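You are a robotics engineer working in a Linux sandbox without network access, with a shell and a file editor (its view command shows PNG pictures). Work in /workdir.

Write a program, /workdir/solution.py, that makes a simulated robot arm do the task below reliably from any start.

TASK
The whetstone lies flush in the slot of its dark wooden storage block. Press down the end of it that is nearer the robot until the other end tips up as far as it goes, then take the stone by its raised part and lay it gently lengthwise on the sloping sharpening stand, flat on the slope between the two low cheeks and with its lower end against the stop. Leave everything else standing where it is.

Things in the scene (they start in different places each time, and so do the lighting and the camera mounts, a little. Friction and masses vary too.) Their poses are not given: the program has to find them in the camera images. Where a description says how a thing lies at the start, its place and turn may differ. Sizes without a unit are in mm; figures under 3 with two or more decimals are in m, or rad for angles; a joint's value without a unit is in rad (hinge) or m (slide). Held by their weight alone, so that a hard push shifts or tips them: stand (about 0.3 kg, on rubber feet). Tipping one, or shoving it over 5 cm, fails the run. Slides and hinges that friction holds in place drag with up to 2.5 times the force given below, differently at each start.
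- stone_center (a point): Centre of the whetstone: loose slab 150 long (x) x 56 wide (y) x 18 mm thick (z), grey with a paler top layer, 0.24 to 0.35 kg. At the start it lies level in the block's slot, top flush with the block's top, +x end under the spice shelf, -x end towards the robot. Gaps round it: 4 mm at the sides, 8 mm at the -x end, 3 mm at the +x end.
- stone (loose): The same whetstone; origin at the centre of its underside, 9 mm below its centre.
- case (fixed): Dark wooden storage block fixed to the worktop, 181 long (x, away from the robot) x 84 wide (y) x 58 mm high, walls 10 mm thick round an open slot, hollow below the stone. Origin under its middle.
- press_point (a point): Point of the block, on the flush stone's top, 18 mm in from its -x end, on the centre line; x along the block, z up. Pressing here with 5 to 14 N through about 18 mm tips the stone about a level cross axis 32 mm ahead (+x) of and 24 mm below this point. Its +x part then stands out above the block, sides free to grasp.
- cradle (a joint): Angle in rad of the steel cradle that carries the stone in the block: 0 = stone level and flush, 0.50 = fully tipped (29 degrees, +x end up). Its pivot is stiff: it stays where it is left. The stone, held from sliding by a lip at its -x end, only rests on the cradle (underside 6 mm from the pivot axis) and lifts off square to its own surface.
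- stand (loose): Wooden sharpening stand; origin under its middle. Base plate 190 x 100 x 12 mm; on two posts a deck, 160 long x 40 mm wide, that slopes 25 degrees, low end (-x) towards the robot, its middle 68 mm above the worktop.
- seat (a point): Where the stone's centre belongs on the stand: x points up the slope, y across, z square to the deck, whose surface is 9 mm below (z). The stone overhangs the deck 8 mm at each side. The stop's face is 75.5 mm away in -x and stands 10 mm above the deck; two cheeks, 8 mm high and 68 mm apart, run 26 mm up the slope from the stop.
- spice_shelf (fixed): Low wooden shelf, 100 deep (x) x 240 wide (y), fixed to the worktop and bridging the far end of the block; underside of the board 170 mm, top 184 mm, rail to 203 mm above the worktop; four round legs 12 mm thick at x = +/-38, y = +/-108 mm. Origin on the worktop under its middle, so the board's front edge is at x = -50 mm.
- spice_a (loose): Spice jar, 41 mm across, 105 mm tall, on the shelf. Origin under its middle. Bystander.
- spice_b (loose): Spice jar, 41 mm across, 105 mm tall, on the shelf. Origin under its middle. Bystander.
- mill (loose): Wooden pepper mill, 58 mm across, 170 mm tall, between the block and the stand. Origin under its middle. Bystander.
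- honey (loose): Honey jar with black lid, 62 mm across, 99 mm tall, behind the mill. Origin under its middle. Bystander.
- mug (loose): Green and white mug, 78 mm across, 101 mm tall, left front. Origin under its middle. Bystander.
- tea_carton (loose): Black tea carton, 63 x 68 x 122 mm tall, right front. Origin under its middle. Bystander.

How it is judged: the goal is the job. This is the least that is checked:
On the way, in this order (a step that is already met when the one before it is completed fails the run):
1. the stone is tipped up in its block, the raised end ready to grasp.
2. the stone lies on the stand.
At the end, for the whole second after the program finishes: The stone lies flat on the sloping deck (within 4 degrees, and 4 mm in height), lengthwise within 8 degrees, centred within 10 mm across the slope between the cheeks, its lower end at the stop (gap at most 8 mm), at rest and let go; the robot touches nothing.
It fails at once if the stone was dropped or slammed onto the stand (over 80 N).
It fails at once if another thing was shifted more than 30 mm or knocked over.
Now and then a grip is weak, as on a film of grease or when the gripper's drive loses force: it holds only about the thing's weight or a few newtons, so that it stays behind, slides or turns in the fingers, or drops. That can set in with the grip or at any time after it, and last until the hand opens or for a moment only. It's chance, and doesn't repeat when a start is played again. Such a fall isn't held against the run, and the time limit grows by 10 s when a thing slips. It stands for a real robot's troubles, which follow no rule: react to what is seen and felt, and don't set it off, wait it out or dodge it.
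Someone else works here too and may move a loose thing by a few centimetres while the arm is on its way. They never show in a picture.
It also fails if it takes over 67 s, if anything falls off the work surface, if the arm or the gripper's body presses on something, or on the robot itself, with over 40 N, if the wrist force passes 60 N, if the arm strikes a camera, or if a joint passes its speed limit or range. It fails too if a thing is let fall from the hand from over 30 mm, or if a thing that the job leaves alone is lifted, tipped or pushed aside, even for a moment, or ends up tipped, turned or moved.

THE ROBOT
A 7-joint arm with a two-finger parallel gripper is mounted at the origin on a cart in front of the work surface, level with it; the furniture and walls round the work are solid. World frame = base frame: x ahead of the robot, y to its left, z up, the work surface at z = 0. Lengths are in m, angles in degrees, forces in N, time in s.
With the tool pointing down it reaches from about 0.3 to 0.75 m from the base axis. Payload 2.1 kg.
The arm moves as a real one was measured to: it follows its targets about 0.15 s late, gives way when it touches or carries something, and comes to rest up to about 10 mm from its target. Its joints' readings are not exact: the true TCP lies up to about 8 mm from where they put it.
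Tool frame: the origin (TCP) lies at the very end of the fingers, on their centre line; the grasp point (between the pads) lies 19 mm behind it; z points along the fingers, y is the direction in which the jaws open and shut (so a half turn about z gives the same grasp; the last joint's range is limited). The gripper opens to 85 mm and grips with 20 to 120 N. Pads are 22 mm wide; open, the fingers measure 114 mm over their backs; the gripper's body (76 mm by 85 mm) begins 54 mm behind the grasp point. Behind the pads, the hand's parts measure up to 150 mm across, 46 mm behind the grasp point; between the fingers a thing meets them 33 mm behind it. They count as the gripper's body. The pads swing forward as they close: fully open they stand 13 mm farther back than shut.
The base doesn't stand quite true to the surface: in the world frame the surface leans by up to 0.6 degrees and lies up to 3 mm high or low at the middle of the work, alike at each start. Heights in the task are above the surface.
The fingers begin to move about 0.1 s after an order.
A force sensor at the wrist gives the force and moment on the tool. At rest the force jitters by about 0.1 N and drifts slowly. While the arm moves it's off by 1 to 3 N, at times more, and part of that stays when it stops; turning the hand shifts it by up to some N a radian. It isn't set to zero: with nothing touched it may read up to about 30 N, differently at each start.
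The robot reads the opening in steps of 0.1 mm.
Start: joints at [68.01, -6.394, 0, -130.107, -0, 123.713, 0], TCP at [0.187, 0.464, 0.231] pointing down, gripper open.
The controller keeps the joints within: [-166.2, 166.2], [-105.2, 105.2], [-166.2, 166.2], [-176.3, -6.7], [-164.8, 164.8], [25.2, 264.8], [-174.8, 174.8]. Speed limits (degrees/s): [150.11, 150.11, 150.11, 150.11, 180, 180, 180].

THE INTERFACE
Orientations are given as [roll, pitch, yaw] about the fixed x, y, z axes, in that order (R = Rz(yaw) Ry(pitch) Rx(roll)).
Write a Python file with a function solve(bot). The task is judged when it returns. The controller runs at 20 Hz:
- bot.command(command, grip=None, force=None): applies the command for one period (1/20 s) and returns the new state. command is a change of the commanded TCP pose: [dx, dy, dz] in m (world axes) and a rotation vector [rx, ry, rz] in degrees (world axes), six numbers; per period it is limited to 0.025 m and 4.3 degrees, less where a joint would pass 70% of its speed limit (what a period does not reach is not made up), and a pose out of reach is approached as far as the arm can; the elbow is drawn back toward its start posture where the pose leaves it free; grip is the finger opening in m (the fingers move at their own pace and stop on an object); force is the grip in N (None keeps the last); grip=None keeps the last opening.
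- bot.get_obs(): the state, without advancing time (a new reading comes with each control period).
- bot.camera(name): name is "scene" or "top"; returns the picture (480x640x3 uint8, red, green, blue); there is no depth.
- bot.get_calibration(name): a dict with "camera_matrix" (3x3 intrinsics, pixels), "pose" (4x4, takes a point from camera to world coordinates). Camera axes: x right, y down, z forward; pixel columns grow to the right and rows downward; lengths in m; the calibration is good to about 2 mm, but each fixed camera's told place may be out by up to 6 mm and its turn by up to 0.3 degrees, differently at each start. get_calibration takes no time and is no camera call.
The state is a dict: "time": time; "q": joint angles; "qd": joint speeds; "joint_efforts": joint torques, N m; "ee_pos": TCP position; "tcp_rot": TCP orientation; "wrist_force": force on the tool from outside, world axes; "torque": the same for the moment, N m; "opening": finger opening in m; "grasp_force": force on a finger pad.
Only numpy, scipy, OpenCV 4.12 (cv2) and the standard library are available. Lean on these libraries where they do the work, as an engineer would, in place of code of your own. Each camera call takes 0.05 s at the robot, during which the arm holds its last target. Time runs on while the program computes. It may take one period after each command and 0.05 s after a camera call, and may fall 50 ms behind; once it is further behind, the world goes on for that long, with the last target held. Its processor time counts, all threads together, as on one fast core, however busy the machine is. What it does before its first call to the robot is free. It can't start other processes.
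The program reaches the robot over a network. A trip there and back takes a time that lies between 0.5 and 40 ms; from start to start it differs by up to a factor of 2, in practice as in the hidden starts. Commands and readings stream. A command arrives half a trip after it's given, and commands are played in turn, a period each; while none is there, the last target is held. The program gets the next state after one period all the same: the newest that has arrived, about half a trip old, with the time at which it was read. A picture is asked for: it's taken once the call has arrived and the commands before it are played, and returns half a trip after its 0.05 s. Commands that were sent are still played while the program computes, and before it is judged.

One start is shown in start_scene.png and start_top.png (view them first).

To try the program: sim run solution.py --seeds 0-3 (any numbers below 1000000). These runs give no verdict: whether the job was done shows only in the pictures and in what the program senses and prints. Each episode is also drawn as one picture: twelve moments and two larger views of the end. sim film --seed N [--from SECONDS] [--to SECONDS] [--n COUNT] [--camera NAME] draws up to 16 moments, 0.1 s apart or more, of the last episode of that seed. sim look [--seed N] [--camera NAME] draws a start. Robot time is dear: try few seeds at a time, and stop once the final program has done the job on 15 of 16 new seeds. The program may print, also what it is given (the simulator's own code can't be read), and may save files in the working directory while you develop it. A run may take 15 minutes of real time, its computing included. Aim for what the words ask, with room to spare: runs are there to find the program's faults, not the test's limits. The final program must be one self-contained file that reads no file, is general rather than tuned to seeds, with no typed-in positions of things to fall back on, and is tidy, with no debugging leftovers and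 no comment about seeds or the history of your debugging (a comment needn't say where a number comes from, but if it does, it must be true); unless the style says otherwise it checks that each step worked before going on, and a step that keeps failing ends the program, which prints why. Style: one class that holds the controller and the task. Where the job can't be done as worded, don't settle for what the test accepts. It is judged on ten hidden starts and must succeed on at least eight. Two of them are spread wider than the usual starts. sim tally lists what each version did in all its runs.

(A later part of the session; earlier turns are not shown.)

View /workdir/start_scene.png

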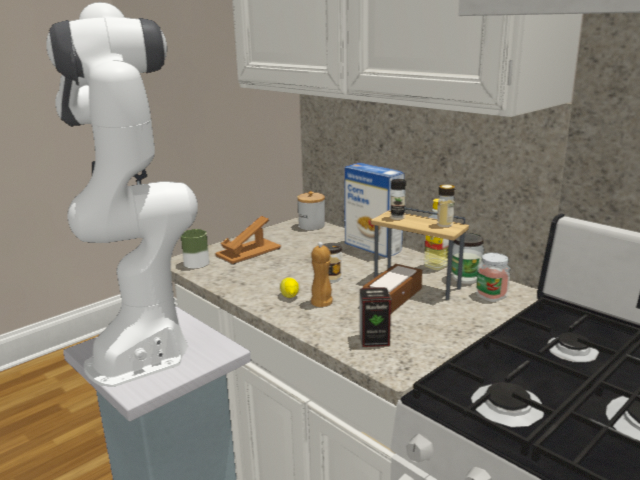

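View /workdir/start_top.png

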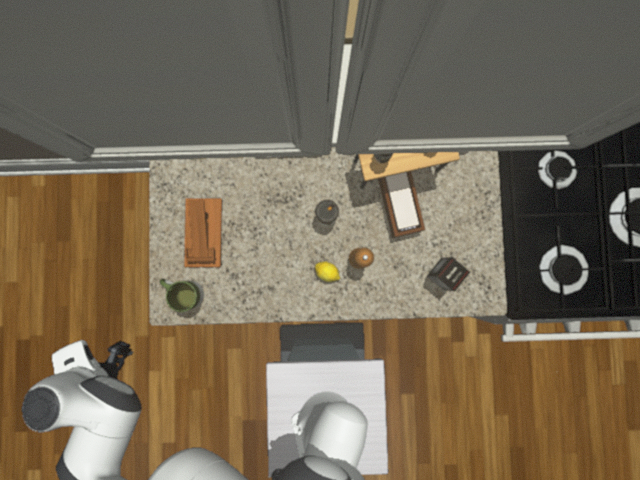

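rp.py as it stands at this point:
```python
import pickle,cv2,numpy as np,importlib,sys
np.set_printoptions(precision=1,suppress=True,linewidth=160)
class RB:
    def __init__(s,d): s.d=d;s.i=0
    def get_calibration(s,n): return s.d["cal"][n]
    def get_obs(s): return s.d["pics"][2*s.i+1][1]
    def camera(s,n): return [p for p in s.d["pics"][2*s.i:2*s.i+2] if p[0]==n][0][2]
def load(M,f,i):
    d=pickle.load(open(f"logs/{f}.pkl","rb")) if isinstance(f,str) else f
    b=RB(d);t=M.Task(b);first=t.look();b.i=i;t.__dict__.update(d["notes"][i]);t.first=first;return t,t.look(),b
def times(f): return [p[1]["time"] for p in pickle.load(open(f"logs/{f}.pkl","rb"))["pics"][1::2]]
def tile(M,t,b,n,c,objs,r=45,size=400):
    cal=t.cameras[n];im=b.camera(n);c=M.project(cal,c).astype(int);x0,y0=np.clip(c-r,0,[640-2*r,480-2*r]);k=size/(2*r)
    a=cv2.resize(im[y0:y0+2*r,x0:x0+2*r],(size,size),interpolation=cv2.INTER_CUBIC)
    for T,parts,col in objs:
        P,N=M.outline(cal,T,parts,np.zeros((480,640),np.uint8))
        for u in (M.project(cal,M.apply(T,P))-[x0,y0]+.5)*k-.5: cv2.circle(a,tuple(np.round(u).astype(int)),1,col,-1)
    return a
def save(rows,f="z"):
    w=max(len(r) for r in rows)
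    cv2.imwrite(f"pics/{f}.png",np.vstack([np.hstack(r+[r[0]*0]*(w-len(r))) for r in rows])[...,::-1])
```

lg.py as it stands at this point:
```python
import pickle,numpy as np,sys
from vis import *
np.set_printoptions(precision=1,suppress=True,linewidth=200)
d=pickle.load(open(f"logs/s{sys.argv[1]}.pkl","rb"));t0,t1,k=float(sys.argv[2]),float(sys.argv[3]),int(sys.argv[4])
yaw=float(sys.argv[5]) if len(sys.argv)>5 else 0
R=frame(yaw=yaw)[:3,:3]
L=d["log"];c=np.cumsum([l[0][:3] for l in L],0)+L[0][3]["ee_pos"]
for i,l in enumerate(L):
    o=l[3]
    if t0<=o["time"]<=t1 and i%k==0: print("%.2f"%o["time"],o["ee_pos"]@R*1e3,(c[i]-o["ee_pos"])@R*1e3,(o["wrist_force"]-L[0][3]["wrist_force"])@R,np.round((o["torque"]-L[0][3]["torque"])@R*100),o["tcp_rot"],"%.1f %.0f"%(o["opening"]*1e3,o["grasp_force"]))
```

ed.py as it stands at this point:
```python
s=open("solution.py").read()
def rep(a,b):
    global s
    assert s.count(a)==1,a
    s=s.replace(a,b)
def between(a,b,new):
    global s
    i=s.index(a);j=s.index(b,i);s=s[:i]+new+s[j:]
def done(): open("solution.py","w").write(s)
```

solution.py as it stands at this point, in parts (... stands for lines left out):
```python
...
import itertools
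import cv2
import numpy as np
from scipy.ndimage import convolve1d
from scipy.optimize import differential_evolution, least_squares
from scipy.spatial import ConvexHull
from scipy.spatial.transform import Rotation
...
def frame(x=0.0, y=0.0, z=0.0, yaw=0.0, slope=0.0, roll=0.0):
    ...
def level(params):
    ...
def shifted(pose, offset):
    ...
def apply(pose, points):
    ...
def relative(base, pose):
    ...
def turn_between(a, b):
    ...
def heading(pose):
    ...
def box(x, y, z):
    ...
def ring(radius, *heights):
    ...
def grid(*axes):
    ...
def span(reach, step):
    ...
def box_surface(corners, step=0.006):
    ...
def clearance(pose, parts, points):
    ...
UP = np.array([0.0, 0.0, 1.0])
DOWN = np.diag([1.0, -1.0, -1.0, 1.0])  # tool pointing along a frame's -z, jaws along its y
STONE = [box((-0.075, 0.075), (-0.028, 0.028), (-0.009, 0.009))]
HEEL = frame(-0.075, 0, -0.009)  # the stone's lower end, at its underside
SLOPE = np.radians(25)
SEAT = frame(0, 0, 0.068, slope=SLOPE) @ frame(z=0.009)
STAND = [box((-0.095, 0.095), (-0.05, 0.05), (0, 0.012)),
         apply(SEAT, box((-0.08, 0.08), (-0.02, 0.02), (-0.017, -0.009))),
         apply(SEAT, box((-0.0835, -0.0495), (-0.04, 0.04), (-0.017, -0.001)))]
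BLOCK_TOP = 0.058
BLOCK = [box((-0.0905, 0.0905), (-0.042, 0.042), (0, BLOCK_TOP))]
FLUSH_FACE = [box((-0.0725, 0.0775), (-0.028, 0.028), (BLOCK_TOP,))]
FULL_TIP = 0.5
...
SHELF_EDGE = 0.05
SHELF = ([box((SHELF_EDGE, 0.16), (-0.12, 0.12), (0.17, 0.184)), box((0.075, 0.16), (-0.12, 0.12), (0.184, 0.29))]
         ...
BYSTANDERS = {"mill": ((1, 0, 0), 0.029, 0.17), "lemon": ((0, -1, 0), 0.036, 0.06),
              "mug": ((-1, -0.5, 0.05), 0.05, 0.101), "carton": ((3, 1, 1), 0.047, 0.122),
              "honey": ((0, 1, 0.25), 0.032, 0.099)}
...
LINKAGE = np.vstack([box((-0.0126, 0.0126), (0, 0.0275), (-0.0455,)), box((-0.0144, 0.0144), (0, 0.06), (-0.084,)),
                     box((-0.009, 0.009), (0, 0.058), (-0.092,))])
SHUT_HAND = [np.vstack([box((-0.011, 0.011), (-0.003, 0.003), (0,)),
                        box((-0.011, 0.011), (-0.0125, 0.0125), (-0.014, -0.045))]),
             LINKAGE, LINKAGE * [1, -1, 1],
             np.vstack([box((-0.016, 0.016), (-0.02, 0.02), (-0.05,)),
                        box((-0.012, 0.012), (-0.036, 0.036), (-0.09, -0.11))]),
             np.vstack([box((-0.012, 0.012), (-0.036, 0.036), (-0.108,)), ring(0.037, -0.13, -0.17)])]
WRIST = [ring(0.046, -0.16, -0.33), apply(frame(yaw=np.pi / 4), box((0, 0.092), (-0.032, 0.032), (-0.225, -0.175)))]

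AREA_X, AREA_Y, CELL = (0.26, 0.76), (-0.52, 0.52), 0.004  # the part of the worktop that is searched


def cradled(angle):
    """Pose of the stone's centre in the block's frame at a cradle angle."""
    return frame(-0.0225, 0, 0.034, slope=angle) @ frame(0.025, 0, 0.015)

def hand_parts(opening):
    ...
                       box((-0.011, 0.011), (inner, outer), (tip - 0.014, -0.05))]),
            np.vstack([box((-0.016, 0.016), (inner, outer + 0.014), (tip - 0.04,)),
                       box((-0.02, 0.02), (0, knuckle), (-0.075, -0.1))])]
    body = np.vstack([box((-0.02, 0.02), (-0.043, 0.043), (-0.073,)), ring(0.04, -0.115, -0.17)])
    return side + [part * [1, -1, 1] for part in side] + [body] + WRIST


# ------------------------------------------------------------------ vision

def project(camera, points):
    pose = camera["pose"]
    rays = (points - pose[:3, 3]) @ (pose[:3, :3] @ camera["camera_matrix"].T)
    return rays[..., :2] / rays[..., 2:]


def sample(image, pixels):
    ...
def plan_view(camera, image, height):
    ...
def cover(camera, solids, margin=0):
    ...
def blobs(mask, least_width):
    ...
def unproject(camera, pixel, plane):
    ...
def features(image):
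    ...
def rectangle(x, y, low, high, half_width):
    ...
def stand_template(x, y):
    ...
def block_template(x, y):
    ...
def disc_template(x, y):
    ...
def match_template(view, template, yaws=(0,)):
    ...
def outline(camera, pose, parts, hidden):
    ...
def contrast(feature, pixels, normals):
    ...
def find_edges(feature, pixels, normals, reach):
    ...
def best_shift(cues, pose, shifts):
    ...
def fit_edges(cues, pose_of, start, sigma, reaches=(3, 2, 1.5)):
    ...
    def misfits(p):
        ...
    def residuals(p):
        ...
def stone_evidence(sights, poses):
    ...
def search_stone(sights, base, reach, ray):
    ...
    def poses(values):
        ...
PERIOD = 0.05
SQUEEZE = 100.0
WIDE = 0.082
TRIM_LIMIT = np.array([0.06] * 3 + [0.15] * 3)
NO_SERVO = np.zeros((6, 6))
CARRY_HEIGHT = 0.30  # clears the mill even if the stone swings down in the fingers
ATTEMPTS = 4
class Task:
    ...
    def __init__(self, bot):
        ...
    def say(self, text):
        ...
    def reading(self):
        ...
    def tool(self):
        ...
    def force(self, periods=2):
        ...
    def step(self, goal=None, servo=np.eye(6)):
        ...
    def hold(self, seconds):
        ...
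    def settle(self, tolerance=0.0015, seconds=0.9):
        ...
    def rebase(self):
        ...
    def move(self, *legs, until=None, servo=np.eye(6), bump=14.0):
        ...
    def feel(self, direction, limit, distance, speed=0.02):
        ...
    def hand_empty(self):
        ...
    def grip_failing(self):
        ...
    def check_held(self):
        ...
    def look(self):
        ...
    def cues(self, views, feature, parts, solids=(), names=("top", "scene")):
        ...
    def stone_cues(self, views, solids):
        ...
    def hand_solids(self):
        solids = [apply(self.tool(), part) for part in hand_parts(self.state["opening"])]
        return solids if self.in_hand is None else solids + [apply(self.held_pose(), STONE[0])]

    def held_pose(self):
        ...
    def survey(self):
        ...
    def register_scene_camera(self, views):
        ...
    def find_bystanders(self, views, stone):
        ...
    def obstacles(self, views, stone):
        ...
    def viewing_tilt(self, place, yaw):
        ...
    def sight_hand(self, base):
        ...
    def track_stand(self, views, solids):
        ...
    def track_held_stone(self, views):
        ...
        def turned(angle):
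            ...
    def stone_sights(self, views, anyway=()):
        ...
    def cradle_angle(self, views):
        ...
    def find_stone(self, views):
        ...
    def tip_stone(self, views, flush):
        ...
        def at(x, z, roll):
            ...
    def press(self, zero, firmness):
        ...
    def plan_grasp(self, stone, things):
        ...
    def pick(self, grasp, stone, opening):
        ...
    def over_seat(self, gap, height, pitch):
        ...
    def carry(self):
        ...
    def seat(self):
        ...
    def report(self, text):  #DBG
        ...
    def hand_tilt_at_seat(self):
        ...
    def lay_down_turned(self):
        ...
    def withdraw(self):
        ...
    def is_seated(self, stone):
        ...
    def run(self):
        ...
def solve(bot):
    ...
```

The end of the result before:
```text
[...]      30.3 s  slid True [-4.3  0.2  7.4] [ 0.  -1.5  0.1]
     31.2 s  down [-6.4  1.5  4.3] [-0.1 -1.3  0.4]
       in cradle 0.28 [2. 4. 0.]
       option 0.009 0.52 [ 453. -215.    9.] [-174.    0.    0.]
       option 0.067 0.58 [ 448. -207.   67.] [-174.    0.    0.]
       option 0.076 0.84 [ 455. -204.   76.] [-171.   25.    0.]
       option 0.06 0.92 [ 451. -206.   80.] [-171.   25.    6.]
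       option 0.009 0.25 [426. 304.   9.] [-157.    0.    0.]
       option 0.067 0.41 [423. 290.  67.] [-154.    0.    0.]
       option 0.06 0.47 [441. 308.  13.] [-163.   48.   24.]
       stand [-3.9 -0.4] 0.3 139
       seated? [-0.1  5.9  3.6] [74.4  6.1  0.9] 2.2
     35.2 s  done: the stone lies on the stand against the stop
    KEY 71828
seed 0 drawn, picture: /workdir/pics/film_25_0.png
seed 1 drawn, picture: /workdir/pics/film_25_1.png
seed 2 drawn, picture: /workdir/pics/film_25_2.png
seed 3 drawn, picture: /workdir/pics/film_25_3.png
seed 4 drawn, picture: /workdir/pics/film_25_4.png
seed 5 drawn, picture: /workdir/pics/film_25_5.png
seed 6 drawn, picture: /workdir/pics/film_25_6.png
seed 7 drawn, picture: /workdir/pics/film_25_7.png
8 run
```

```bash
cd /workdir; cat > t4.py <<'E'
from rp import *
import solution as M
R=[[],[],[]]
for f,i in(("s6",5),("s7",5),("s7",4),("s1",5)):
    print(times(f));t,v,b=load(M,f,i);S=t.stand@M.SEAT
    for k,n in enumerate(("top","scene")): R[k].append(tile(M,t,b,n,S[:3,3],[(S,M.STONE,(0,255,0))],42))
    x=cv2.blur(v["top"]["tints"],(3,3))[...,1];c=M.project(t.cameras["top"],S[:3,3]).astype(int)
    R[2].append(cv2.resize(np.dstack([np.clip(128+x[c[1]-42:c[1]+42,c[0]-42:c[0]+42]*1500,0,255).astype(np.uint8)]*3),(400,400)))
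    print(x[c[1],c[0]]*100,t.white)
save(R)
E
python3 t4.py; python3 lg.py 6 49.4 55 3 -0.17
```

View /workdir/pics/z.png

View /workdir/pics/film_25_6.png

```text
[0.125, 4.8667, 13.0, 23.4167, 26.25, 36.45, 40.5417, 49.35]
2.4820323 [174.1 160.  138.3]
[0.1167, 3.65, 11.4083, 21.825, 24.8667, 35.1583]
9.2506275 [175.  159.9 135.3]
[0.1167, 3.65, 11.4083, 21.825, 24.8667, 35.1583]
8.394337 [175.  159.9 135.3]
[0.1167, 3.8083, 11.5, 21.875, 24.8, 34.9417]
5.59748 [177.3 157.3 124. ]
49.67 [437.  -68.5 115.6] [-2.6 -4.   2.9] [ 1.1 -1.2 -0. ] [-11.  -1. -33.] [-173.7    0.6  -10.1] 0.0 0
49.83 [437.2 -68.6 115.9] [ 3.  -4.3  6.3] [ 1.1 -1.  -0.2] [-11.   1. -34.] [-173.8    0.5  -10.1] 19.6 0
49.98 [439.9 -69.4 119.5] [10.7 -3.8  3.3] [ 1.2 -0.8 -0.4] [ -7.   5. -33.] [-173.9   -0.2  -10.1] 42.0 0
50.12 [448.9 -73.8 122.1] [13.1  0.7 -0.1] [ 1.1 -1.3  0.1] [ -9.   8. -33.] [-175.    -3.3  -10.4] 64.1 0
50.27 [458.1 -75.6 119.7] [15.2  2.7  1.4] [ 0.9 -0.7  0.4] [ -5.  20. -30.] [-176.6   -7.5  -10.5] 81.8 0
50.42 [468.6 -73.3 118.1] [16.   0.5  2.2] [ 0.4 -0.7  0.1] [  1.  30. -29.] [-177.5  -12.2  -10.9] 82.1 0
50.58 [478.6 -70.9 119.9] [17.2 -1.8 -0.5] [ 0.7 -1.3  1.1] [  0.  41. -27.] [-178.1  -17.2  -11. ] 82.1 0
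50.73 [488.3 -67.2 122.9] [17.5 -5.6 -6.7] [ 0.5 -1.3  1.1] [  7.  51. -24.] [-178.2  -22.3  -11.2] 82.1 0
50.88 [493.5 -66.6 121.6] [ 19.8  -6.5 -13.4] [ 0.6 -1.3  0.6] [  5.  59. -22.] [-178.3  -25.6  -11.3] 82.1 0
51.02 [497.8 -68.2 116.8] [ 24.3  -5.8 -17.8] [ 0.4 -0.9  0.8] [  5.  64. -21.] [-178.5  -27.4  -11.1] 82.1 0
51.17 [506.9 -69.2 109.4] [ 23.4  -5.2 -17.7] [ 0.4 -0.9  0.7] [  2.  65. -22.] [-178.8  -28.4  -10.6] 82.1 0
51.33 [517.4 -67.6 100.4] [ 17.5  -7.4 -12.3] [ 0.7 -1.3  0.4] [  7.  64. -21.] [-179.4  -28.8  -10. ] 82.1 0
51.48 [524.5 -68.4  93.3] [13.3 -7.6 -8.7] [ 1.1 -0.7  0.6] [  6.  64. -22.] [179.9 -28.8  -9.6] 82.1 0
51.62 [528.3 -69.8  89.6] [11.8 -6.7 -9.2] [ 1.  -1.1  0.6] [  5.  63. -22.] [179.6 -28.7  -9.6] 82.1 0
51.77 [530.1 -69.7  86.5] [ 12.3  -6.9 -11.4] [ 1.4 -1.   1.2] [  5.  64. -23.] [179.7 -28.8  -9.8] 82.1 0
51.92 [531.7 -70.5  82.3] [ 13.2  -6.3 -12.6] [ 1.1 -0.7  1.1] [  9.  65. -21.] [179.7 -28.8 -10.1] 82.1 0
52.08 [533.7 -73.8  76.9] [ 13.4  -2.4 -11.6] [ 0.8 -0.7  0.9] [  7.  63. -23.] [179.5 -28.7 -10.2] 82.1 0
52.23 [536.  -74.9  71.8] [12.1  0.3 -8.1] [ 0.8 -1.3  0.6] [  6.  63. -23.] [179.2 -28.5 -10.2] 82.1 0
52.38 [537.9 -73.9  69. ] [10.4  1.2 -4.9] [ 0.9 -1.1  0.5] [  8.  63. -22.] [178.9 -28.4 -10. ] 82.1 0
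52.52 [538.6 -73.1  68.9] [ 9.2  1.9 -3.8] [ 0.9 -1.4  0.7] [  8.  63. -22.] [178.7 -28.4  -9.7] 82.1 0
52.67 [539.2 -72.8  69. ] [ 7.8  2.7 -3. ] [ 0.7 -1.1  0.9] [  8.  64. -22.] [178.9 -28.5  -9.7] 82.1 0
52.83 [539.8 -72.7  68.9] [ 6.9  3.  -2.6] [ 0.8 -1.3  0.9] [  7.  65. -22.] [179.2 -28.6  -9.8] 82.1 0
52.98 [540.2 -72.7  69. ] [ 6.5  3.  -2.7] [ 1.  -1.3  0.6] [  7.  65. -22.] [179.3 -28.6  -9.7] 63.7 0
53.12 [540.9 -69.8  68.9] [ 5.9  0.1 -2.5] [-2.6  4.6  3.7] [157. 118.  57.] [179.6 -28.7  -9.6] 41.1 3
53.27 [540.9 -68.7  68.8] [ 5.9 -1.  -2.4] [-0.7  0.7  2.7] [60. 80.  6.] [179.7 -28.7  -9.4] 35.2 104
53.42 [540.9 -68.6  68.8] [ 5.7 -1.1 -2.2] [0.3 0.7 0.6] [62. 89.  2.] [179.6 -28.7  -9.3] 35.2 104
53.58 [540.9 -68.7  68.9] [ 4.5 -1.   0.1] [ 1.   0.6 -0.2] [55. 80.  4.] [179.7 -28.7  -9.4] 35.2 104
53.73 [540.8 -68.8  69. ] [ 1.1 -0.8  6.2] [ 2.7 -0.1 -3. ] [34. 71. 12.] [179.8 -28.7  -9.8] 35.2 102
53.88 [540.6 -69.   69.4] [-4.1 -0.6 15.6] [ 2.6  0.8 -4.1] [56. 80. 26.] [179.9 -28.5  -9.9] 35.2 102
54.02 [539.  -68.9  72.2] [-8.6 -0.5 24.1] [ 16.8  -1.  -24.2] [ -1. -37.  -4.] [-180.   -28.1   -9.9] 35.2 103
54.17 [538.9 -68.8  72.1] [-1.2 -0.7 10.7] [ 17.8  -1.8 -21.3] [ -28. -106.  -11.] [-179.9  -27.5   -9.9] 35.1 104
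54.33 [538.8 -68.7  72.1] [-1.1 -0.7 10.7] [ 18.5  -2.1 -21.7] [ -35. -117.  -11.] [-179.9  -27.5  -10. ] 35.1 103
```

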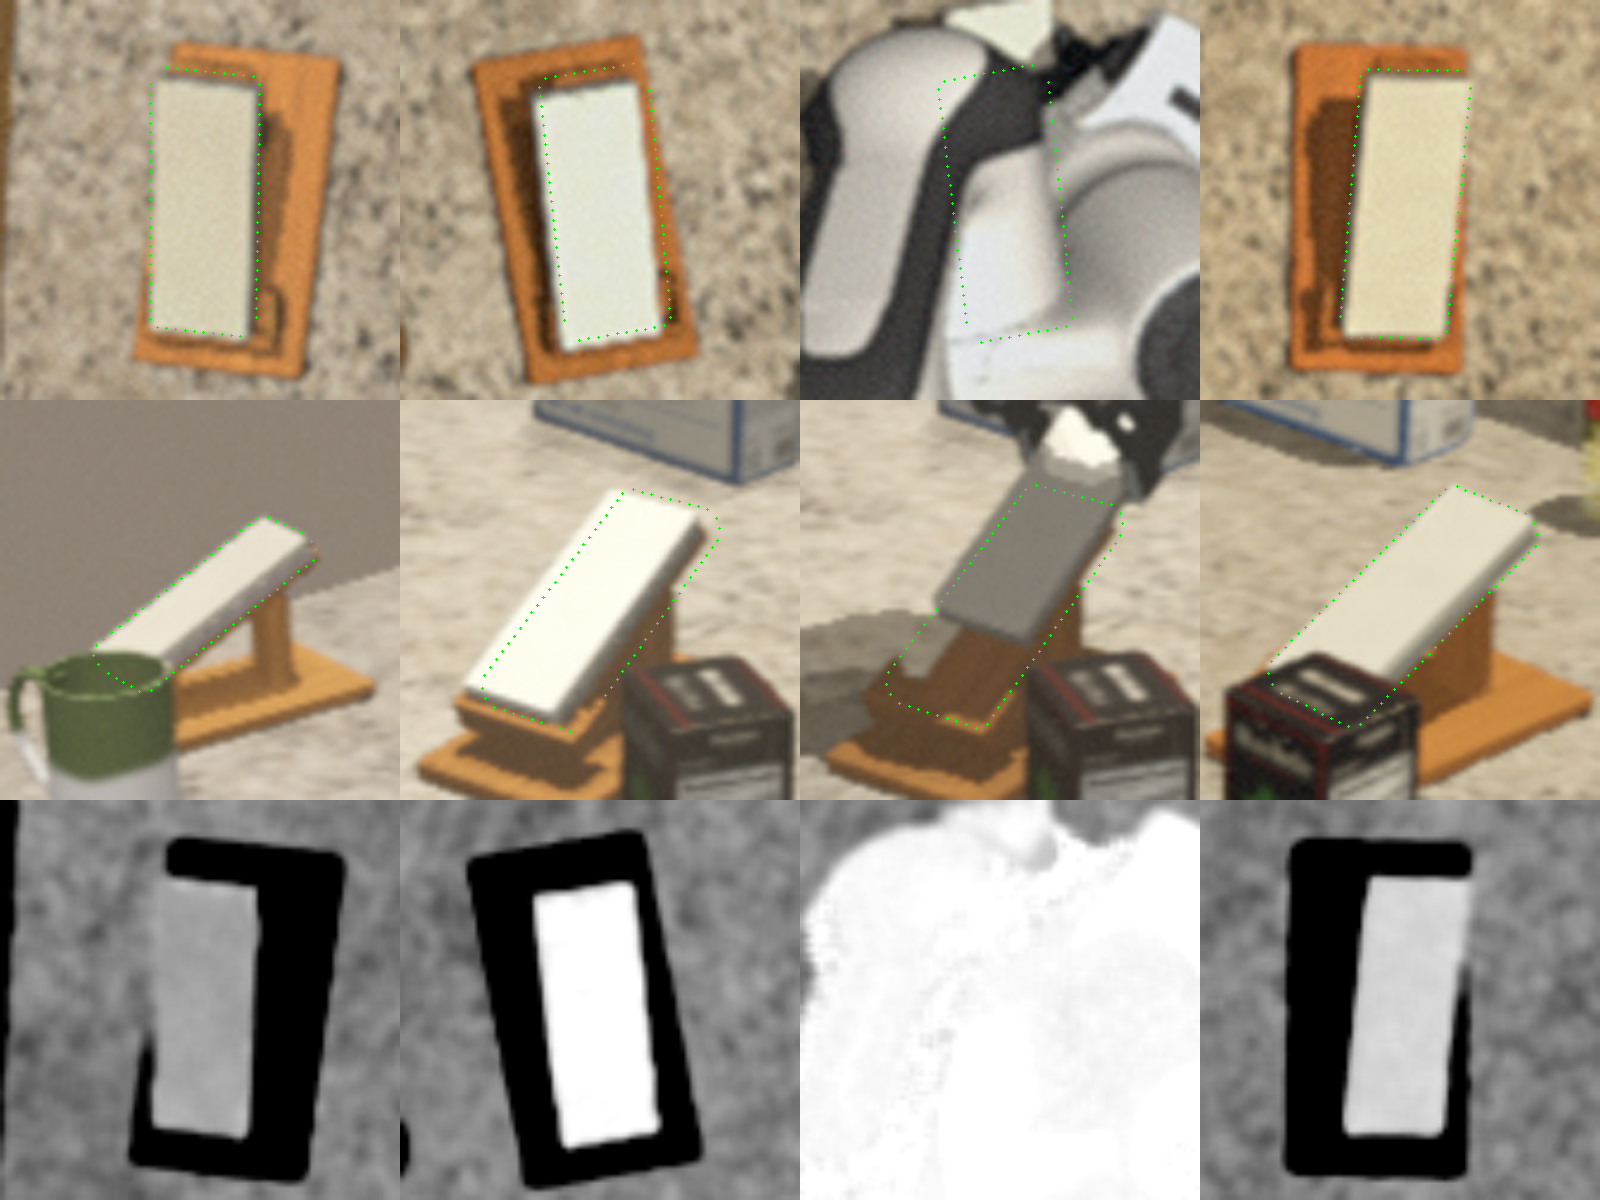

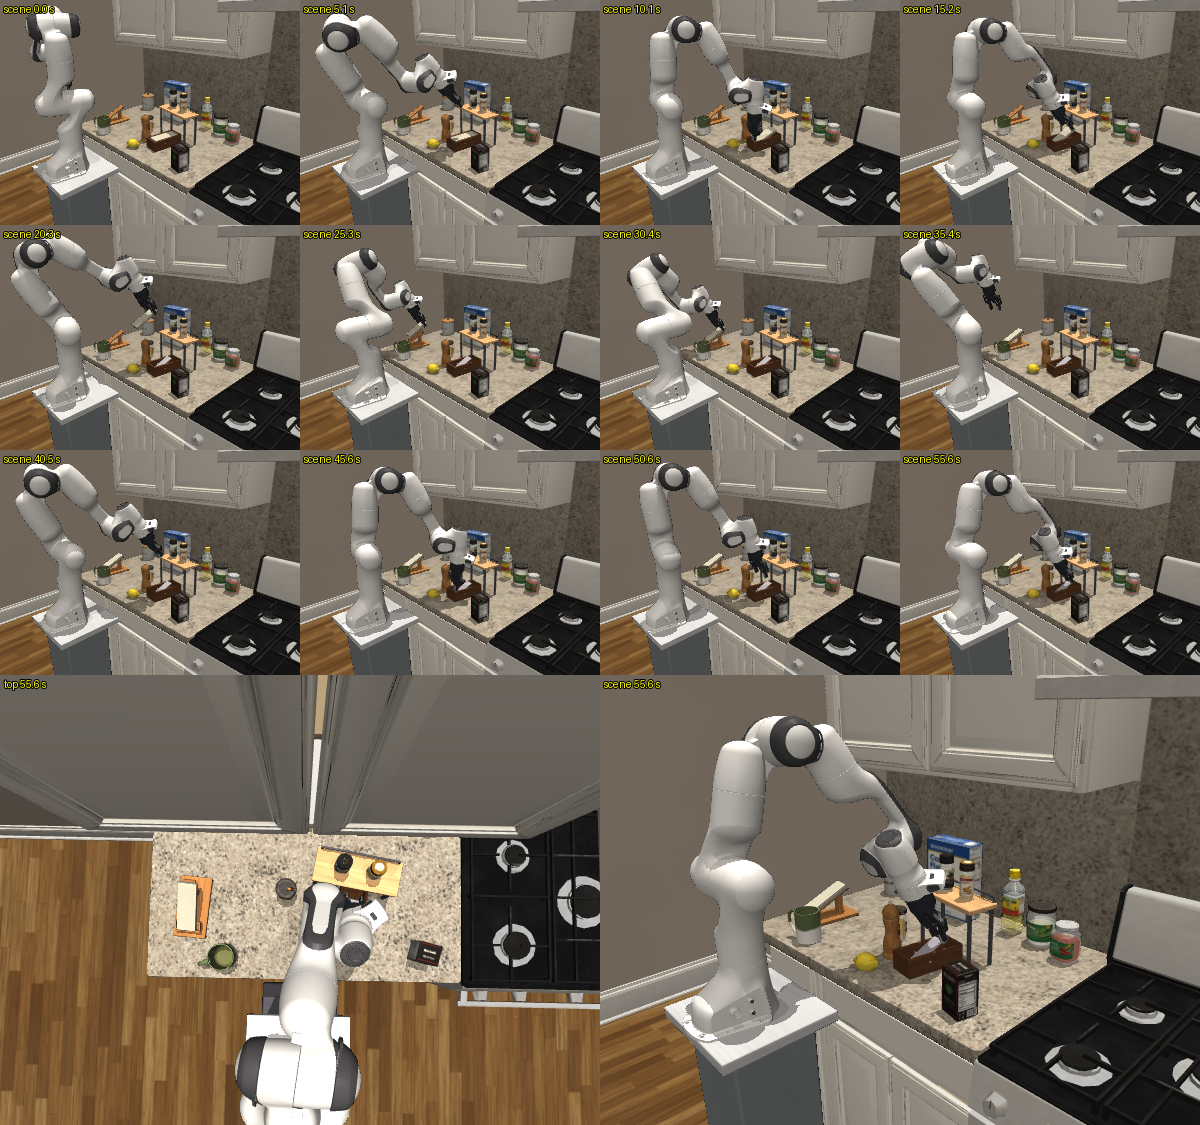

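```bash
cd /workdir; python3 - <<'E'
from ed import *
rep('''AREA_X, AREA_Y, CELL''','''# The arm's modified Denavit-Hartenberg rows (a, d, alpha), and its links as (joint, hull of balls).
DH = [(0, 0.333, 0), (0, 0, -90), (0, 0.316, 90), (0.0825, 0, 90), (-0.0825, 0.384, -90), (0, 0, 90), (0.088, 0, 90)]
BALL = np.vstack([ring(1, 0), ring(0.7, -0.7, 0.7), UP, -UP])
LINKS = [(joint, np.vstack([radius * BALL + centre for *centre, radius in balls])) for joint, balls in (
    (2, [(0, 0, -0.316, 0.08), (0, 0, -0.05, 0.065), (0.0825, 0.06, 0, 0.06)]),
    (3, [(0, 0, -0.06, 0.06), (0, 0, 0.06, 0.06), (-0.0825, 0.1, 0, 0.062)]),
    (4, [(0, 0, -0.26, 0.06), (0, 0.075, -0.13, 0.04), (0, 0.08, 0, 0.05), (0, 0, 0, 0.05)]),
    (5, [(0, 0, 0, 0.05), (0.088, 0.04, 0, 0.048), (0.088, -0.03, 0, 0.048)]))]

AREA_X, AREA_Y, CELL''')
rep('''# ------------------------------------------------------------------ vision
''','''def arm_solids(joints):
    """The upper arm, elbow, forearm and wrist in world coordinates, from joint angles in degrees."""
    poses = [np.eye(4)]
    for (a, d, alpha), angle in zip(DH, np.radians(joints)):
        poses.append(poses[-1] @ frame(x=a, roll=np.radians(alpha)) @ frame(z=d, yaw=angle))
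    return [apply(poses[joint + 1], points) for joint, points in LINKS]


# ------------------------------------------------------------------ vision
''')
rep('''        solids = [apply(self.tool(), part) for part in hand_parts(self.state["opening"])]
''','''        solids = arm_solids(self.state["q"]) + [apply(self.tool(), part) for part in hand_parts(self.state["opening"])]
''')
done()
E
cat > t5.py <<'E'
from rp import *
import solution as M
R=[]
for f,i in(("s7",4),("s7",3),("s6",2),("s6",5)):
    t,v,b=load(M,f,i);t.in_hand=None;r=[]
    for n in("top","scene"):
        im=b.camera(n).copy()
        for s in t.hand_solids(): cv2.polylines(im,[cv2.convexHull(M.project(t.cameras[n],s).astype(np.int32))],True,(0,255,0))
        r.append(im[80:480,120:520] if n=="top" else im[:400,60:460])
    R.append(r)
save([list(r) for r in zip(*R)])
E
python3 t5.py
cat > cl.py <<'E'
from rp import *
import solution as M
lim=np.array([150]*4+[180]*3)
for f in sys.argv[2:]:
    d=pickle.load(open(f"logs/s{f}.pkl","rb"));t=M.Task(RB(d))
    import io,contextlib
    with contextlib.redirect_stdout(io.StringIO()): t.survey()
    by=t.find_bystanders(t.first,t.block@M.cradled(0))
    P={"shelf":np.vstack([M.box_surface(M.apply(t.block,p)) for p in M.SHELF]),"things":np.vstack([M.ring(r,*np.linspace(0,h,12))+[x,y,0] for x,y,r,h in by])}
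    nt=[n["state"]["time"] for n in d["notes"]];best={}
    L=[l[3] for l in d["log"]]
    for k,o in enumerate(L):
        if k%2:continue
        n=d["notes"][min(np.searchsorted(nt,o["time"]),len(nt)-1)];t.state=o;t.offset=n["offset"]
        for name,pts in P.items():
            for part,S in(("hand",[M.apply(t.tool(),p) for p in M.hand_parts(o["opening"])]),("arm",M.arm_solids(o["q"])[2:])):
                c=M.clearance(np.eye(4),S,pts)
                if c<best.get((part,name),(1,))[0]: best[part,name]=(c,o["time"])
        if sys.argv[1]=="v" and k%10==0: print("%.1f"%o["time"],np.round(o["q"]),np.round(abs(o["qd"])/lim*100),np.round(o["ee_pos"]*1e3))
    sp=np.array([(abs(o["qd"])/lim).max() for o in L]);q=np.array([o["q"] for o in L])
    print(f,{a+"-"+b:"%.0f@%.1f"%(v[0]*1e3,v[1]) for (a,b),v in best.items()},"fast",sorted({round(o["time"]) for o,s in zip(L,sp) if s>.62}),np.round(q.min(0)),np.round(q.max(0)))
E
python3 cl.py v 6; python3 cl.py q 0 1 2 3 4 5 7
```

View /workdir/pics/z.png

```text
0.7 [  68.   -6.    0. -130.   -0.  124.   -0.] [0. 0. 0. 0. 0. 0. 0.] [187. 463. 231.]
1.2 [  68.   -7.   -0. -129.   -0.  123.   -0.] [0. 5. 1. 3. 0. 5. 0.] [189. 467. 239.]
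1.7 [  64.  -18.   -2. -137.   -3.  120.    4.] [10. 23.  3. 23.  7.  0.  9.] [219. 394. 269.]
2.2 [  55.  -36.   -4. -153.  -10.  123.   10.] [16. 23.  3. 19.  7.  4.  5.] [259. 280. 269.]
2.7 [  41.  -52.   -7. -165.  -16.  127.   12.] [20. 17.  7. 12.  8.  5.  0.] [302. 171. 268.]
3.2 [  25.  -60.  -15. -171.  -25.  134.   12.] [21.  4. 13.  5. 10. 11.  0.] [345.  62. 269.]
3.7 [  11.  -58.  -25. -173.  -33.  147.   12.] [17. 13. 13.  0.  7. 20.  0.] [384. -43. 273.]
4.2 [   3.  -42.  -32. -169.  -36.  165.   13.] [ 2. 26.  4.  6.  2. 19.  5.] [ 424. -133.  264.]
4.7 [   3.  -29.  -32. -166.  -36.  176.   15.] [0. 5. 0. 3. 0. 2. 0.] [ 452. -149.  234.]
5.4 [   3.  -28.  -32. -165.  -36.  176.   15.] [4. 0. 3. 2. 5. 4. 5.] [ 454. -151.  234.]
5.9 [  12.  -28.  -36. -158.  -23.  156.    5.] [ 9.  0.  3. 12. 18. 27. 12.] [ 444. -151.  221.]
6.4 [  15.  -21.  -37. -147.   -8.  136.   -4.] [ 1. 19.  0. 13. 14. 13. 10.] [ 426. -144.  202.]
6.9 [  15.   -7.  -36. -144.    2.  136.  -12.] [ 4. 17.  5.  0. 12.  9. 10.] [ 418. -139.  139.]
7.4 [  10.    2.  -31. -145.   12.  144.  -20.] [7. 6. 8. 2. 7. 7. 6.] [ 422. -143.   85.]
7.9 [   5.    3.  -25. -147.   14.  148.  -22.] [6. 0. 6. 1. 0. 1. 0.] [ 423. -143.   74.]
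8.4 [   1.    3.  -21. -147.   14.  148.  -22.] [5. 0. 5. 0. 0. 0. 0.] [ 423. -142.   73.]
8.9 [  -3.    4.  -17. -147.   14.  149.  -22.] [4. 2. 5. 0. 0. 2. 0.] [ 421. -142.   65.]
9.4 [  -6.    5.  -14. -147.   14.  150.  -22.] [4. 0. 4. 1. 0. 1. 0.] [ 421. -143.   61.]
9.9 [  -8.    5.  -11. -150.   15.  154.  -23.] [3. 0. 3. 3. 1. 4. 1.] [ 413. -141.   51.]
10.4 [ -11.    5.   -9. -151.   15.  155.  -24.] [3. 1. 3. 0. 1. 2. 1.] [ 407. -140.   45.]
10.9 [ -13.    5.   -7. -151.   17.  156.  -25.] [3. 0. 3. 1. 1. 2. 1.] [ 407. -140.   43.]
11.4 [ -15.    5.   -5. -152.   17.  158.  -25.] [2. 0. 2. 0. 0. 0. 0.] [ 407. -140.   42.]
11.9 [ -15.    5.   -5. -150.   16.  156.  -25.] [0. 0. 0. 7. 3. 3. 3.] [ 411. -141.   46.]
12.4 [ -16.    5.   -4. -147.   13.  150.  -22.] [ 1.  5.  0.  6.  5. 11.  5.] [ 423. -144.   60.]
12.9 [ -17.   -3.   -4. -145.    9.  140.  -18.] [1. 8. 1. 0. 2. 7. 2.] [ 423. -142.  120.]
13.7 [ -17.   -5.   -3. -146.    9.  142.  -18.] [ 0.  0.  2.  7.  0. 19.  0.] [ 428. -143.  126.]
14.2 [ -16.   -5.   -2. -154.   14.  165.  -20.] [ 8.  0.  0. 10. 21. 27. 15.] [ 461. -150.  122.]
14.7 [  -4.    0.   -4. -152.   65.  180.  -62.] [ 2. 14.  3. 17. 58.  2. 55.] [ 482. -151.  117.]
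15.2 [  -4.    9.   -2. -143.   88.  181.  -85.] [1. 5. 0. 5. 7. 1. 7.] [ 508. -157.   93.]
15.7 [  -5.   12.   -2. -139.   97.  182.  -94.] [0. 6. 1. 6. 9. 0. 9.] [ 514. -159.   79.]
16.2 [  -2.   14.   -5. -137.   99.  182.  -96.] [4. 0. 3. 0. 0. 0. 0.] [ 519. -163.   72.]
16.7 [  -0.   14.   -7. -137.   99.  181.  -96.] [2. 0. 2. 0. 0. 0. 0.] [ 520. -162.   72.]
17.2 [   1.   14.   -8. -137.   99.  180.  -96.] [1. 0. 1. 0. 0. 0. 1.] [ 520. -162.   72.]
17.7 [   1.   11.   -8. -140.   87.  180.  -83.] [ 0.  9.  0.  8. 24.  0. 23.] [ 522. -162.   89.]
18.2 [   1.    3.   -9. -148.   59.  180.  -58.] [ 0. 11.  2. 13. 21.  0. 19.] [ 512. -157.  125.]
18.7 [  -6.   -7.   -6. -156.   35.  178.  -37.] [21. 17. 14.  4. 29. 11. 24.] [ 491. -152.  157.]
19.2 [ -14.  -12.   -1. -158.   24.  174.  -28.] [ 7.  1.  5.  0. 10.  1.  9.] [ 481. -150.  178.]
19.7 [ -19.  -21.    2. -153.   15.  160.  -20.] [ 4. 20.  3.  7.  7. 22.  7.] [ 492. -152.  259.]
20.2 [ -19.  -30.   11. -152.   12.  151.   -8.] [ 7.  6. 19.  5.  1.  0. 20.] [490. -70. 305.]
20.7 [ -14.  -33.   25. -154.    9.  152.   11.] [ 4.  1. 20.  2.  5.  1. 23.] [484.  68. 300.]
21.2 [ -13.  -31.   41. -148.    2.  152.   33.] [ 4.  9. 23. 13. 12.  0. 24.] [480. 199. 306.]
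21.7 [ -24.  -22.   61. -137.  -12.  152.   54.] [21. 12. 27. 10. 18.  0. 21.] [490. 316. 296.]
22.2 [ -43.  -16.   80. -135.  -26.  155.   67.] [23.  3. 22.  0.  6.  7.  7.] [502. 329. 240.]
22.7 [ -48.  -15.   86. -136.  -26.  159.   69.] [0. 0. 0. 1. 0. 1. 0.] [503. 337. 228.]
23.2 [ -48.  -16.   86. -136.  -26.  159.   69.] [1. 1. 1. 0. 0. 0. 0.] [502. 336. 226.]
24.2 [ -48.  -16.   85. -136.  -26.  159.   69.] [8. 0. 7. 0. 0. 0. 0.] [503. 333. 227.]
24.7 [ -77.  -17.  112. -131.  -14.  159.   57.] [44.  7. 40. 12. 28.  0. 27.] [536. 327. 191.]
25.2 [ -94.  -26.  128. -124.    5.  159.   41.] [ 4. 10.  5.  5. 13.  0.  9.] [562. 331. 141.]
25.7 [ -95.  -30.  129. -123.   13.  160.   35.] [0. 2. 0. 0. 6. 2. 5.] [568. 333. 123.]
26.7 [ -93.  -32.  127. -123.   18.  161.   31.] [0. 0. 0. 0. 0. 0. 0.] [569. 335. 122.]
27.2 [ -92.  -33.  126. -123.   20.  161.   30.] [2. 3. 1. 0. 3. 0. 2.] [567. 335. 118.]
27.7 [ -91.  -34.  125. -123.   22.  161.   28.] [1. 0. 1. 0. 2. 0. 2.] [567. 334. 118.]
28.2 [ -90.  -35.  125. -123.   25.  161.   27.] [0. 2. 0. 0. 3. 0. 2.] [565. 332. 110.]
28.7 [ -90.  -36.  126. -123.   27.  161.   25.] [0. 1. 1. 0. 3. 0. 2.] [563. 333. 103.]
29.2 [ -90.  -36.  125. -123.   28.  161.   25.] [2. 0. 1. 0. 1. 0. 0.] [564. 337. 106.]
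29.7 [ -89.  -37.  124. -123.   29.  161.   24.] [2. 1. 1. 2. 1. 0. 0.] [564. 336. 108.]
30.2 [ -87.  -37.  123. -124.   30.  161.   24.] [2. 0. 1. 2. 1. 0. 0.] [554. 335. 103.]
30.7 [ -86.  -37.  123. -125.   31.  161.   24.] [2. 0. 0. 2. 1. 2. 0.] [544. 336.  99.]
31.2 [ -84.  -37.  123. -127.   31.  163.   24.] [2. 0. 0. 2. 1. 1. 0.] [536. 336.  95.]
31.7 [ -83.  -37.  123. -128.   32.  164.   24.] [1. 0. 0. 1. 0. 1. 0.] [530. 337.  93.]
32.2 [ -83.  -37.  123. -128.   32.  164.   24.] [1. 0. 1. 0. 1. 0. 0.] [529. 336.  92.]
32.7 [ -84.  -37.  124. -128.   33.  164.   24.] [2. 0. 3. 1. 1. 0. 0.] [531. 335.  87.]
33.2 [ -85.  -37.  124. -127.   33.  164.   24.] [0. 0. 0. 0. 0. 0. 0.] [531. 336.  86.]
33.7 [ -81.  -37.  121. -128.   33.  164.   24.] [14.  0. 13.  3.  0.  2.  0.] [531. 343. 104.]
34.2 [ -68.  -35.  108. -130.   29.  157.   26.] [20.  6. 25.  0.  9. 12.  4.] [516. 340. 155.]
34.7 [ -51.  -30.   87. -129.   21.  145.   29.] [28.  4. 27.  0.  6. 15.  0.] [498. 338. 244.]
35.2 [ -23.  -29.   64. -134.   19.  133.   26.] [38.  0. 30.  8.  0. 12.  7.] [407. 341. 273.]
35.7 [   0.  -33.   46. -139.   19.  121.   21.] [26.  8. 18.  5.  0. 13.  3.] [308. 339. 292.]
36.2 [  13.  -36.   36. -141.   19.  117.   20.] [9. 0. 9. 2. 3. 0. 0.] [260. 337. 304.]
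37.6 [  19.  -34.   31. -142.   15.  118.   23.] [7. 5. 4. 1. 5. 4. 6.] [259. 333. 302.]
38.1 [  24.  -34.   24. -150.   10.  125.   24.] [ 1. 11. 17. 16.  8.  6.  0.] [280. 290. 266.]
38.6 [  21.  -48.   11. -163.    2.  130.   21.] [12. 16. 14. 15.  9.  9.  7.] [321. 170. 269.]
39.1 [   9.  -54.    0. -171.   -6.  141.   13.] [19.  0. 15.  6.  8. 16. 11.] [366.  47. 270.]
39.6 [  -3.  -49.  -12. -172.  -11.  158.    3.] [10. 18. 17.  2.  3. 23. 11.] [406. -74. 275.]
40.1 [  -5.  -33.  -20. -169.  -12.  174.   -2.] [ 3. 19.  2.  5.  0. 11.  0.] [ 443. -142.  249.]
40.8 [  -3.  -27.  -21. -166.  -12.  177.   -3.] [0. 0. 0. 0. 0. 0. 0.] [ 460. -149.  239.]
41.3 [  -2.  -27.  -22. -164.  -12.  171.   -3.] [ 4.  0.  2. 11.  3. 24.  2.] [ 456. -150.  233.]
41.8 [   0.  -24.  -22. -154.   -5.  147.   -7.] [ 1. 11.  0. 16.  8. 24.  5.] [ 436. -147.  220.]
42.3 [   1.  -13.  -22. -144.    1.  133.  -11.] [ 0. 15.  1.  4.  6.  0.  4.] [ 425. -145.  186.]
42.8 [  -1.   -3.  -20. -144.    7.  138.  -16.] [ 4. 12.  4.  3.  8. 12.  7.] [ 420. -142.  117.]
43.3 [  -4.    3.  -17. -146.   12.  146.  -21.] [4. 2. 4. 2. 3. 5. 3.] [ 423. -143.   79.]
43.8 [  -6.    3.  -14. -147.   13.  148.  -21.] [3. 0. 3. 0. 0. 0. 0.] [ 423. -143.   74.]
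44.3 [  -9.    3.  -12. -147.   13.  148.  -21.] [3. 1. 3. 1. 0. 1. 0.] [ 422. -142.   73.]
44.8 [ -11.    4.  -10. -147.   13.  150.  -21.] [3. 2. 3. 0. 0. 2. 0.] [ 421. -143.   62.]
45.3 [ -13.    6.   -8. -147.   14.  151.  -22.] [3. 2. 3. 0. 2. 2. 2.] [ 421. -143.   52.]
45.8 [ -14.    8.   -6. -147.   15.  153.  -23.] [2. 2. 2. 0. 1. 1. 1.] [ 421. -143.   43.]
46.3 [ -16.    9.   -4. -147.   15.  154.  -23.] [2. 2. 2. 0. 1. 2. 1.] [ 422. -143.   33.]
46.8 [ -17.    9.   -2. -147.   16.  155.  -24.] [2. 1. 2. 2. 2. 3. 2.] [ 422. -143.   31.]
47.3 [ -19.    9.   -1. -149.   18.  159.  -26.] [2. 1. 2. 2. 1. 3. 1.] [ 421. -143.   30.]
47.8 [ -20.    9.    0. -149.   18.  160.  -26.] [0. 0. 0. 0. 0. 0. 0.] [ 422. -143.   30.]
48.3 [ -20.    9.    0. -148.   17.  157.  -26.] [1. 1. 0. 3. 5. 5. 4.] [ 422. -143.   31.]
48.8 [ -20.    7.   -0. -145.   12.  150.  -21.] [ 0. 13.  1.  1.  3. 11.  3.] [ 427. -143.   54.]
49.6 [ -21.   -3.   -0. -146.   10.  140.  -18.] [0. 0. 0. 0. 0. 0. 0.] [ 419. -141.  116.]
50.1 [ -21.   -4.   -0. -147.    9.  145.  -18.] [ 0.  2.  1.  9.  0. 21.  0.] [ 430. -149.  122.]
50.6 [ -17.   -5.   -0. -155.   19.  169.  -24.] [12.  1.  1.  8. 34. 27. 25.] [ 463. -150.  121.]
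51.1 [  -7.    2.   -1. -150.   72.  180.  -70.] [ 0. 15.  4. 18. 49.  2. 48.] [ 484. -154.  112.]
51.6 [  -7.   10.   -0. -142.   90.  182.  -88.] [0. 4. 0. 5. 8. 0. 7.] [ 509. -158.   90.]
52.1 [  -6.   13.   -1. -138.   99.  182.  -97.] [5. 6. 6. 5. 7. 0. 7.] [ 514. -164.   75.]
52.6 [  -2.   15.   -5. -137.  101.  181.  -98.] [3. 0. 4. 0. 0. 2. 0.] [ 519. -163.   69.]
53.1 [  -0.   15.   -7. -137.  101.  180.  -98.] [3. 0. 0. 1. 0. 5. 0.] [ 521. -160.   69.]
53.6 [   1.   15.   -9. -137.  101.  180.  -97.] [1. 0. 1. 0. 0. 0. 1.] [ 521. -159.   69.]
54.1 [   2.   14.   -9. -139.   90.  179.  -87.] [ 0.  1.  0.  3. 17.  0. 17.] [ 519. -159.   72.]
6 {'hand-shelf': '16@46.7', 'arm-shelf': '30@0.7', 'hand-things': '3@51.0', 'arm-things': '30@0.7'} fast [14, 15, 51] [ -95.  -60.  -37. -173.  -36.  117.  -98.] [  68.   15.  129. -123.  101.  182.   69.]
0 {'hand-shelf': '28@18.3', 'arm-shelf': '30@0.7', 'hand-things': '27@15.0', 'arm-things': '30@0.7'} fast [15, 24] [-104.  -66.  -48. -173.  -36.  113. -107.] [  68.   12.  134. -129.   99.  177.   40.]
1 {'hand-shelf': '18@16.6', 'arm-shelf': '30@0.7', 'hand-things': '7@14.9', 'arm-things': '30@0.7'} fast [23] [ -11.  -46. -133. -154.  -62.  113.  -43.] [ 104.   19.   19. -126.   15.  179.   76.]
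2 {'hand-shelf': '29@18.8', 'arm-shelf': '30@0.7', 'hand-things': '30@0.7', 'arm-things': '30@0.7'} fast [15] [ -93.  -65.  -39. -174.  -41.  117.  -98.] [  68.   16.  125. -118.   98.  181.   70.]
3 {'hand-shelf': '28@16.7', 'arm-shelf': '30@0.6', 'hand-things': '30@0.6', 'arm-things': '30@0.6'} fast [13, 23] [  -5.  -52. -139. -167. -100.  110.  -32.] [ 114.   12.   10. -129.   22.  182.  104.]
4 {'hand-shelf': '28@19.1', 'arm-shelf': '30@0.6', 'hand-things': '30@0.6', 'arm-things': '30@0.6'} fast [] [ -40.  -48.  -56. -167.  -64.  118.  -23.] [  68.   25.   57. -118.   16.  186.   83.]
5 {'hand-shelf': '29@16.7', 'arm-shelf': '30@0.7', 'hand-things': '18@9.7', 'arm-things': '30@0.7'} fast [13, 23, 24] [  -5.  -52. -141. -162.  -81.  110.  -30.] [ 110.   19.   21. -129.   15.  189.   63.]
7 {'hand-shelf': '30@0.6', 'arm-shelf': '30@0.6', 'hand-things': '25@9.2', 'arm-things': '30@0.6'} fast [13, 23] [ -48.  -41.  -72. -160.  -69.  117.  -92.] [  68.   19.   23. -129.   66.  187.   74.]
```

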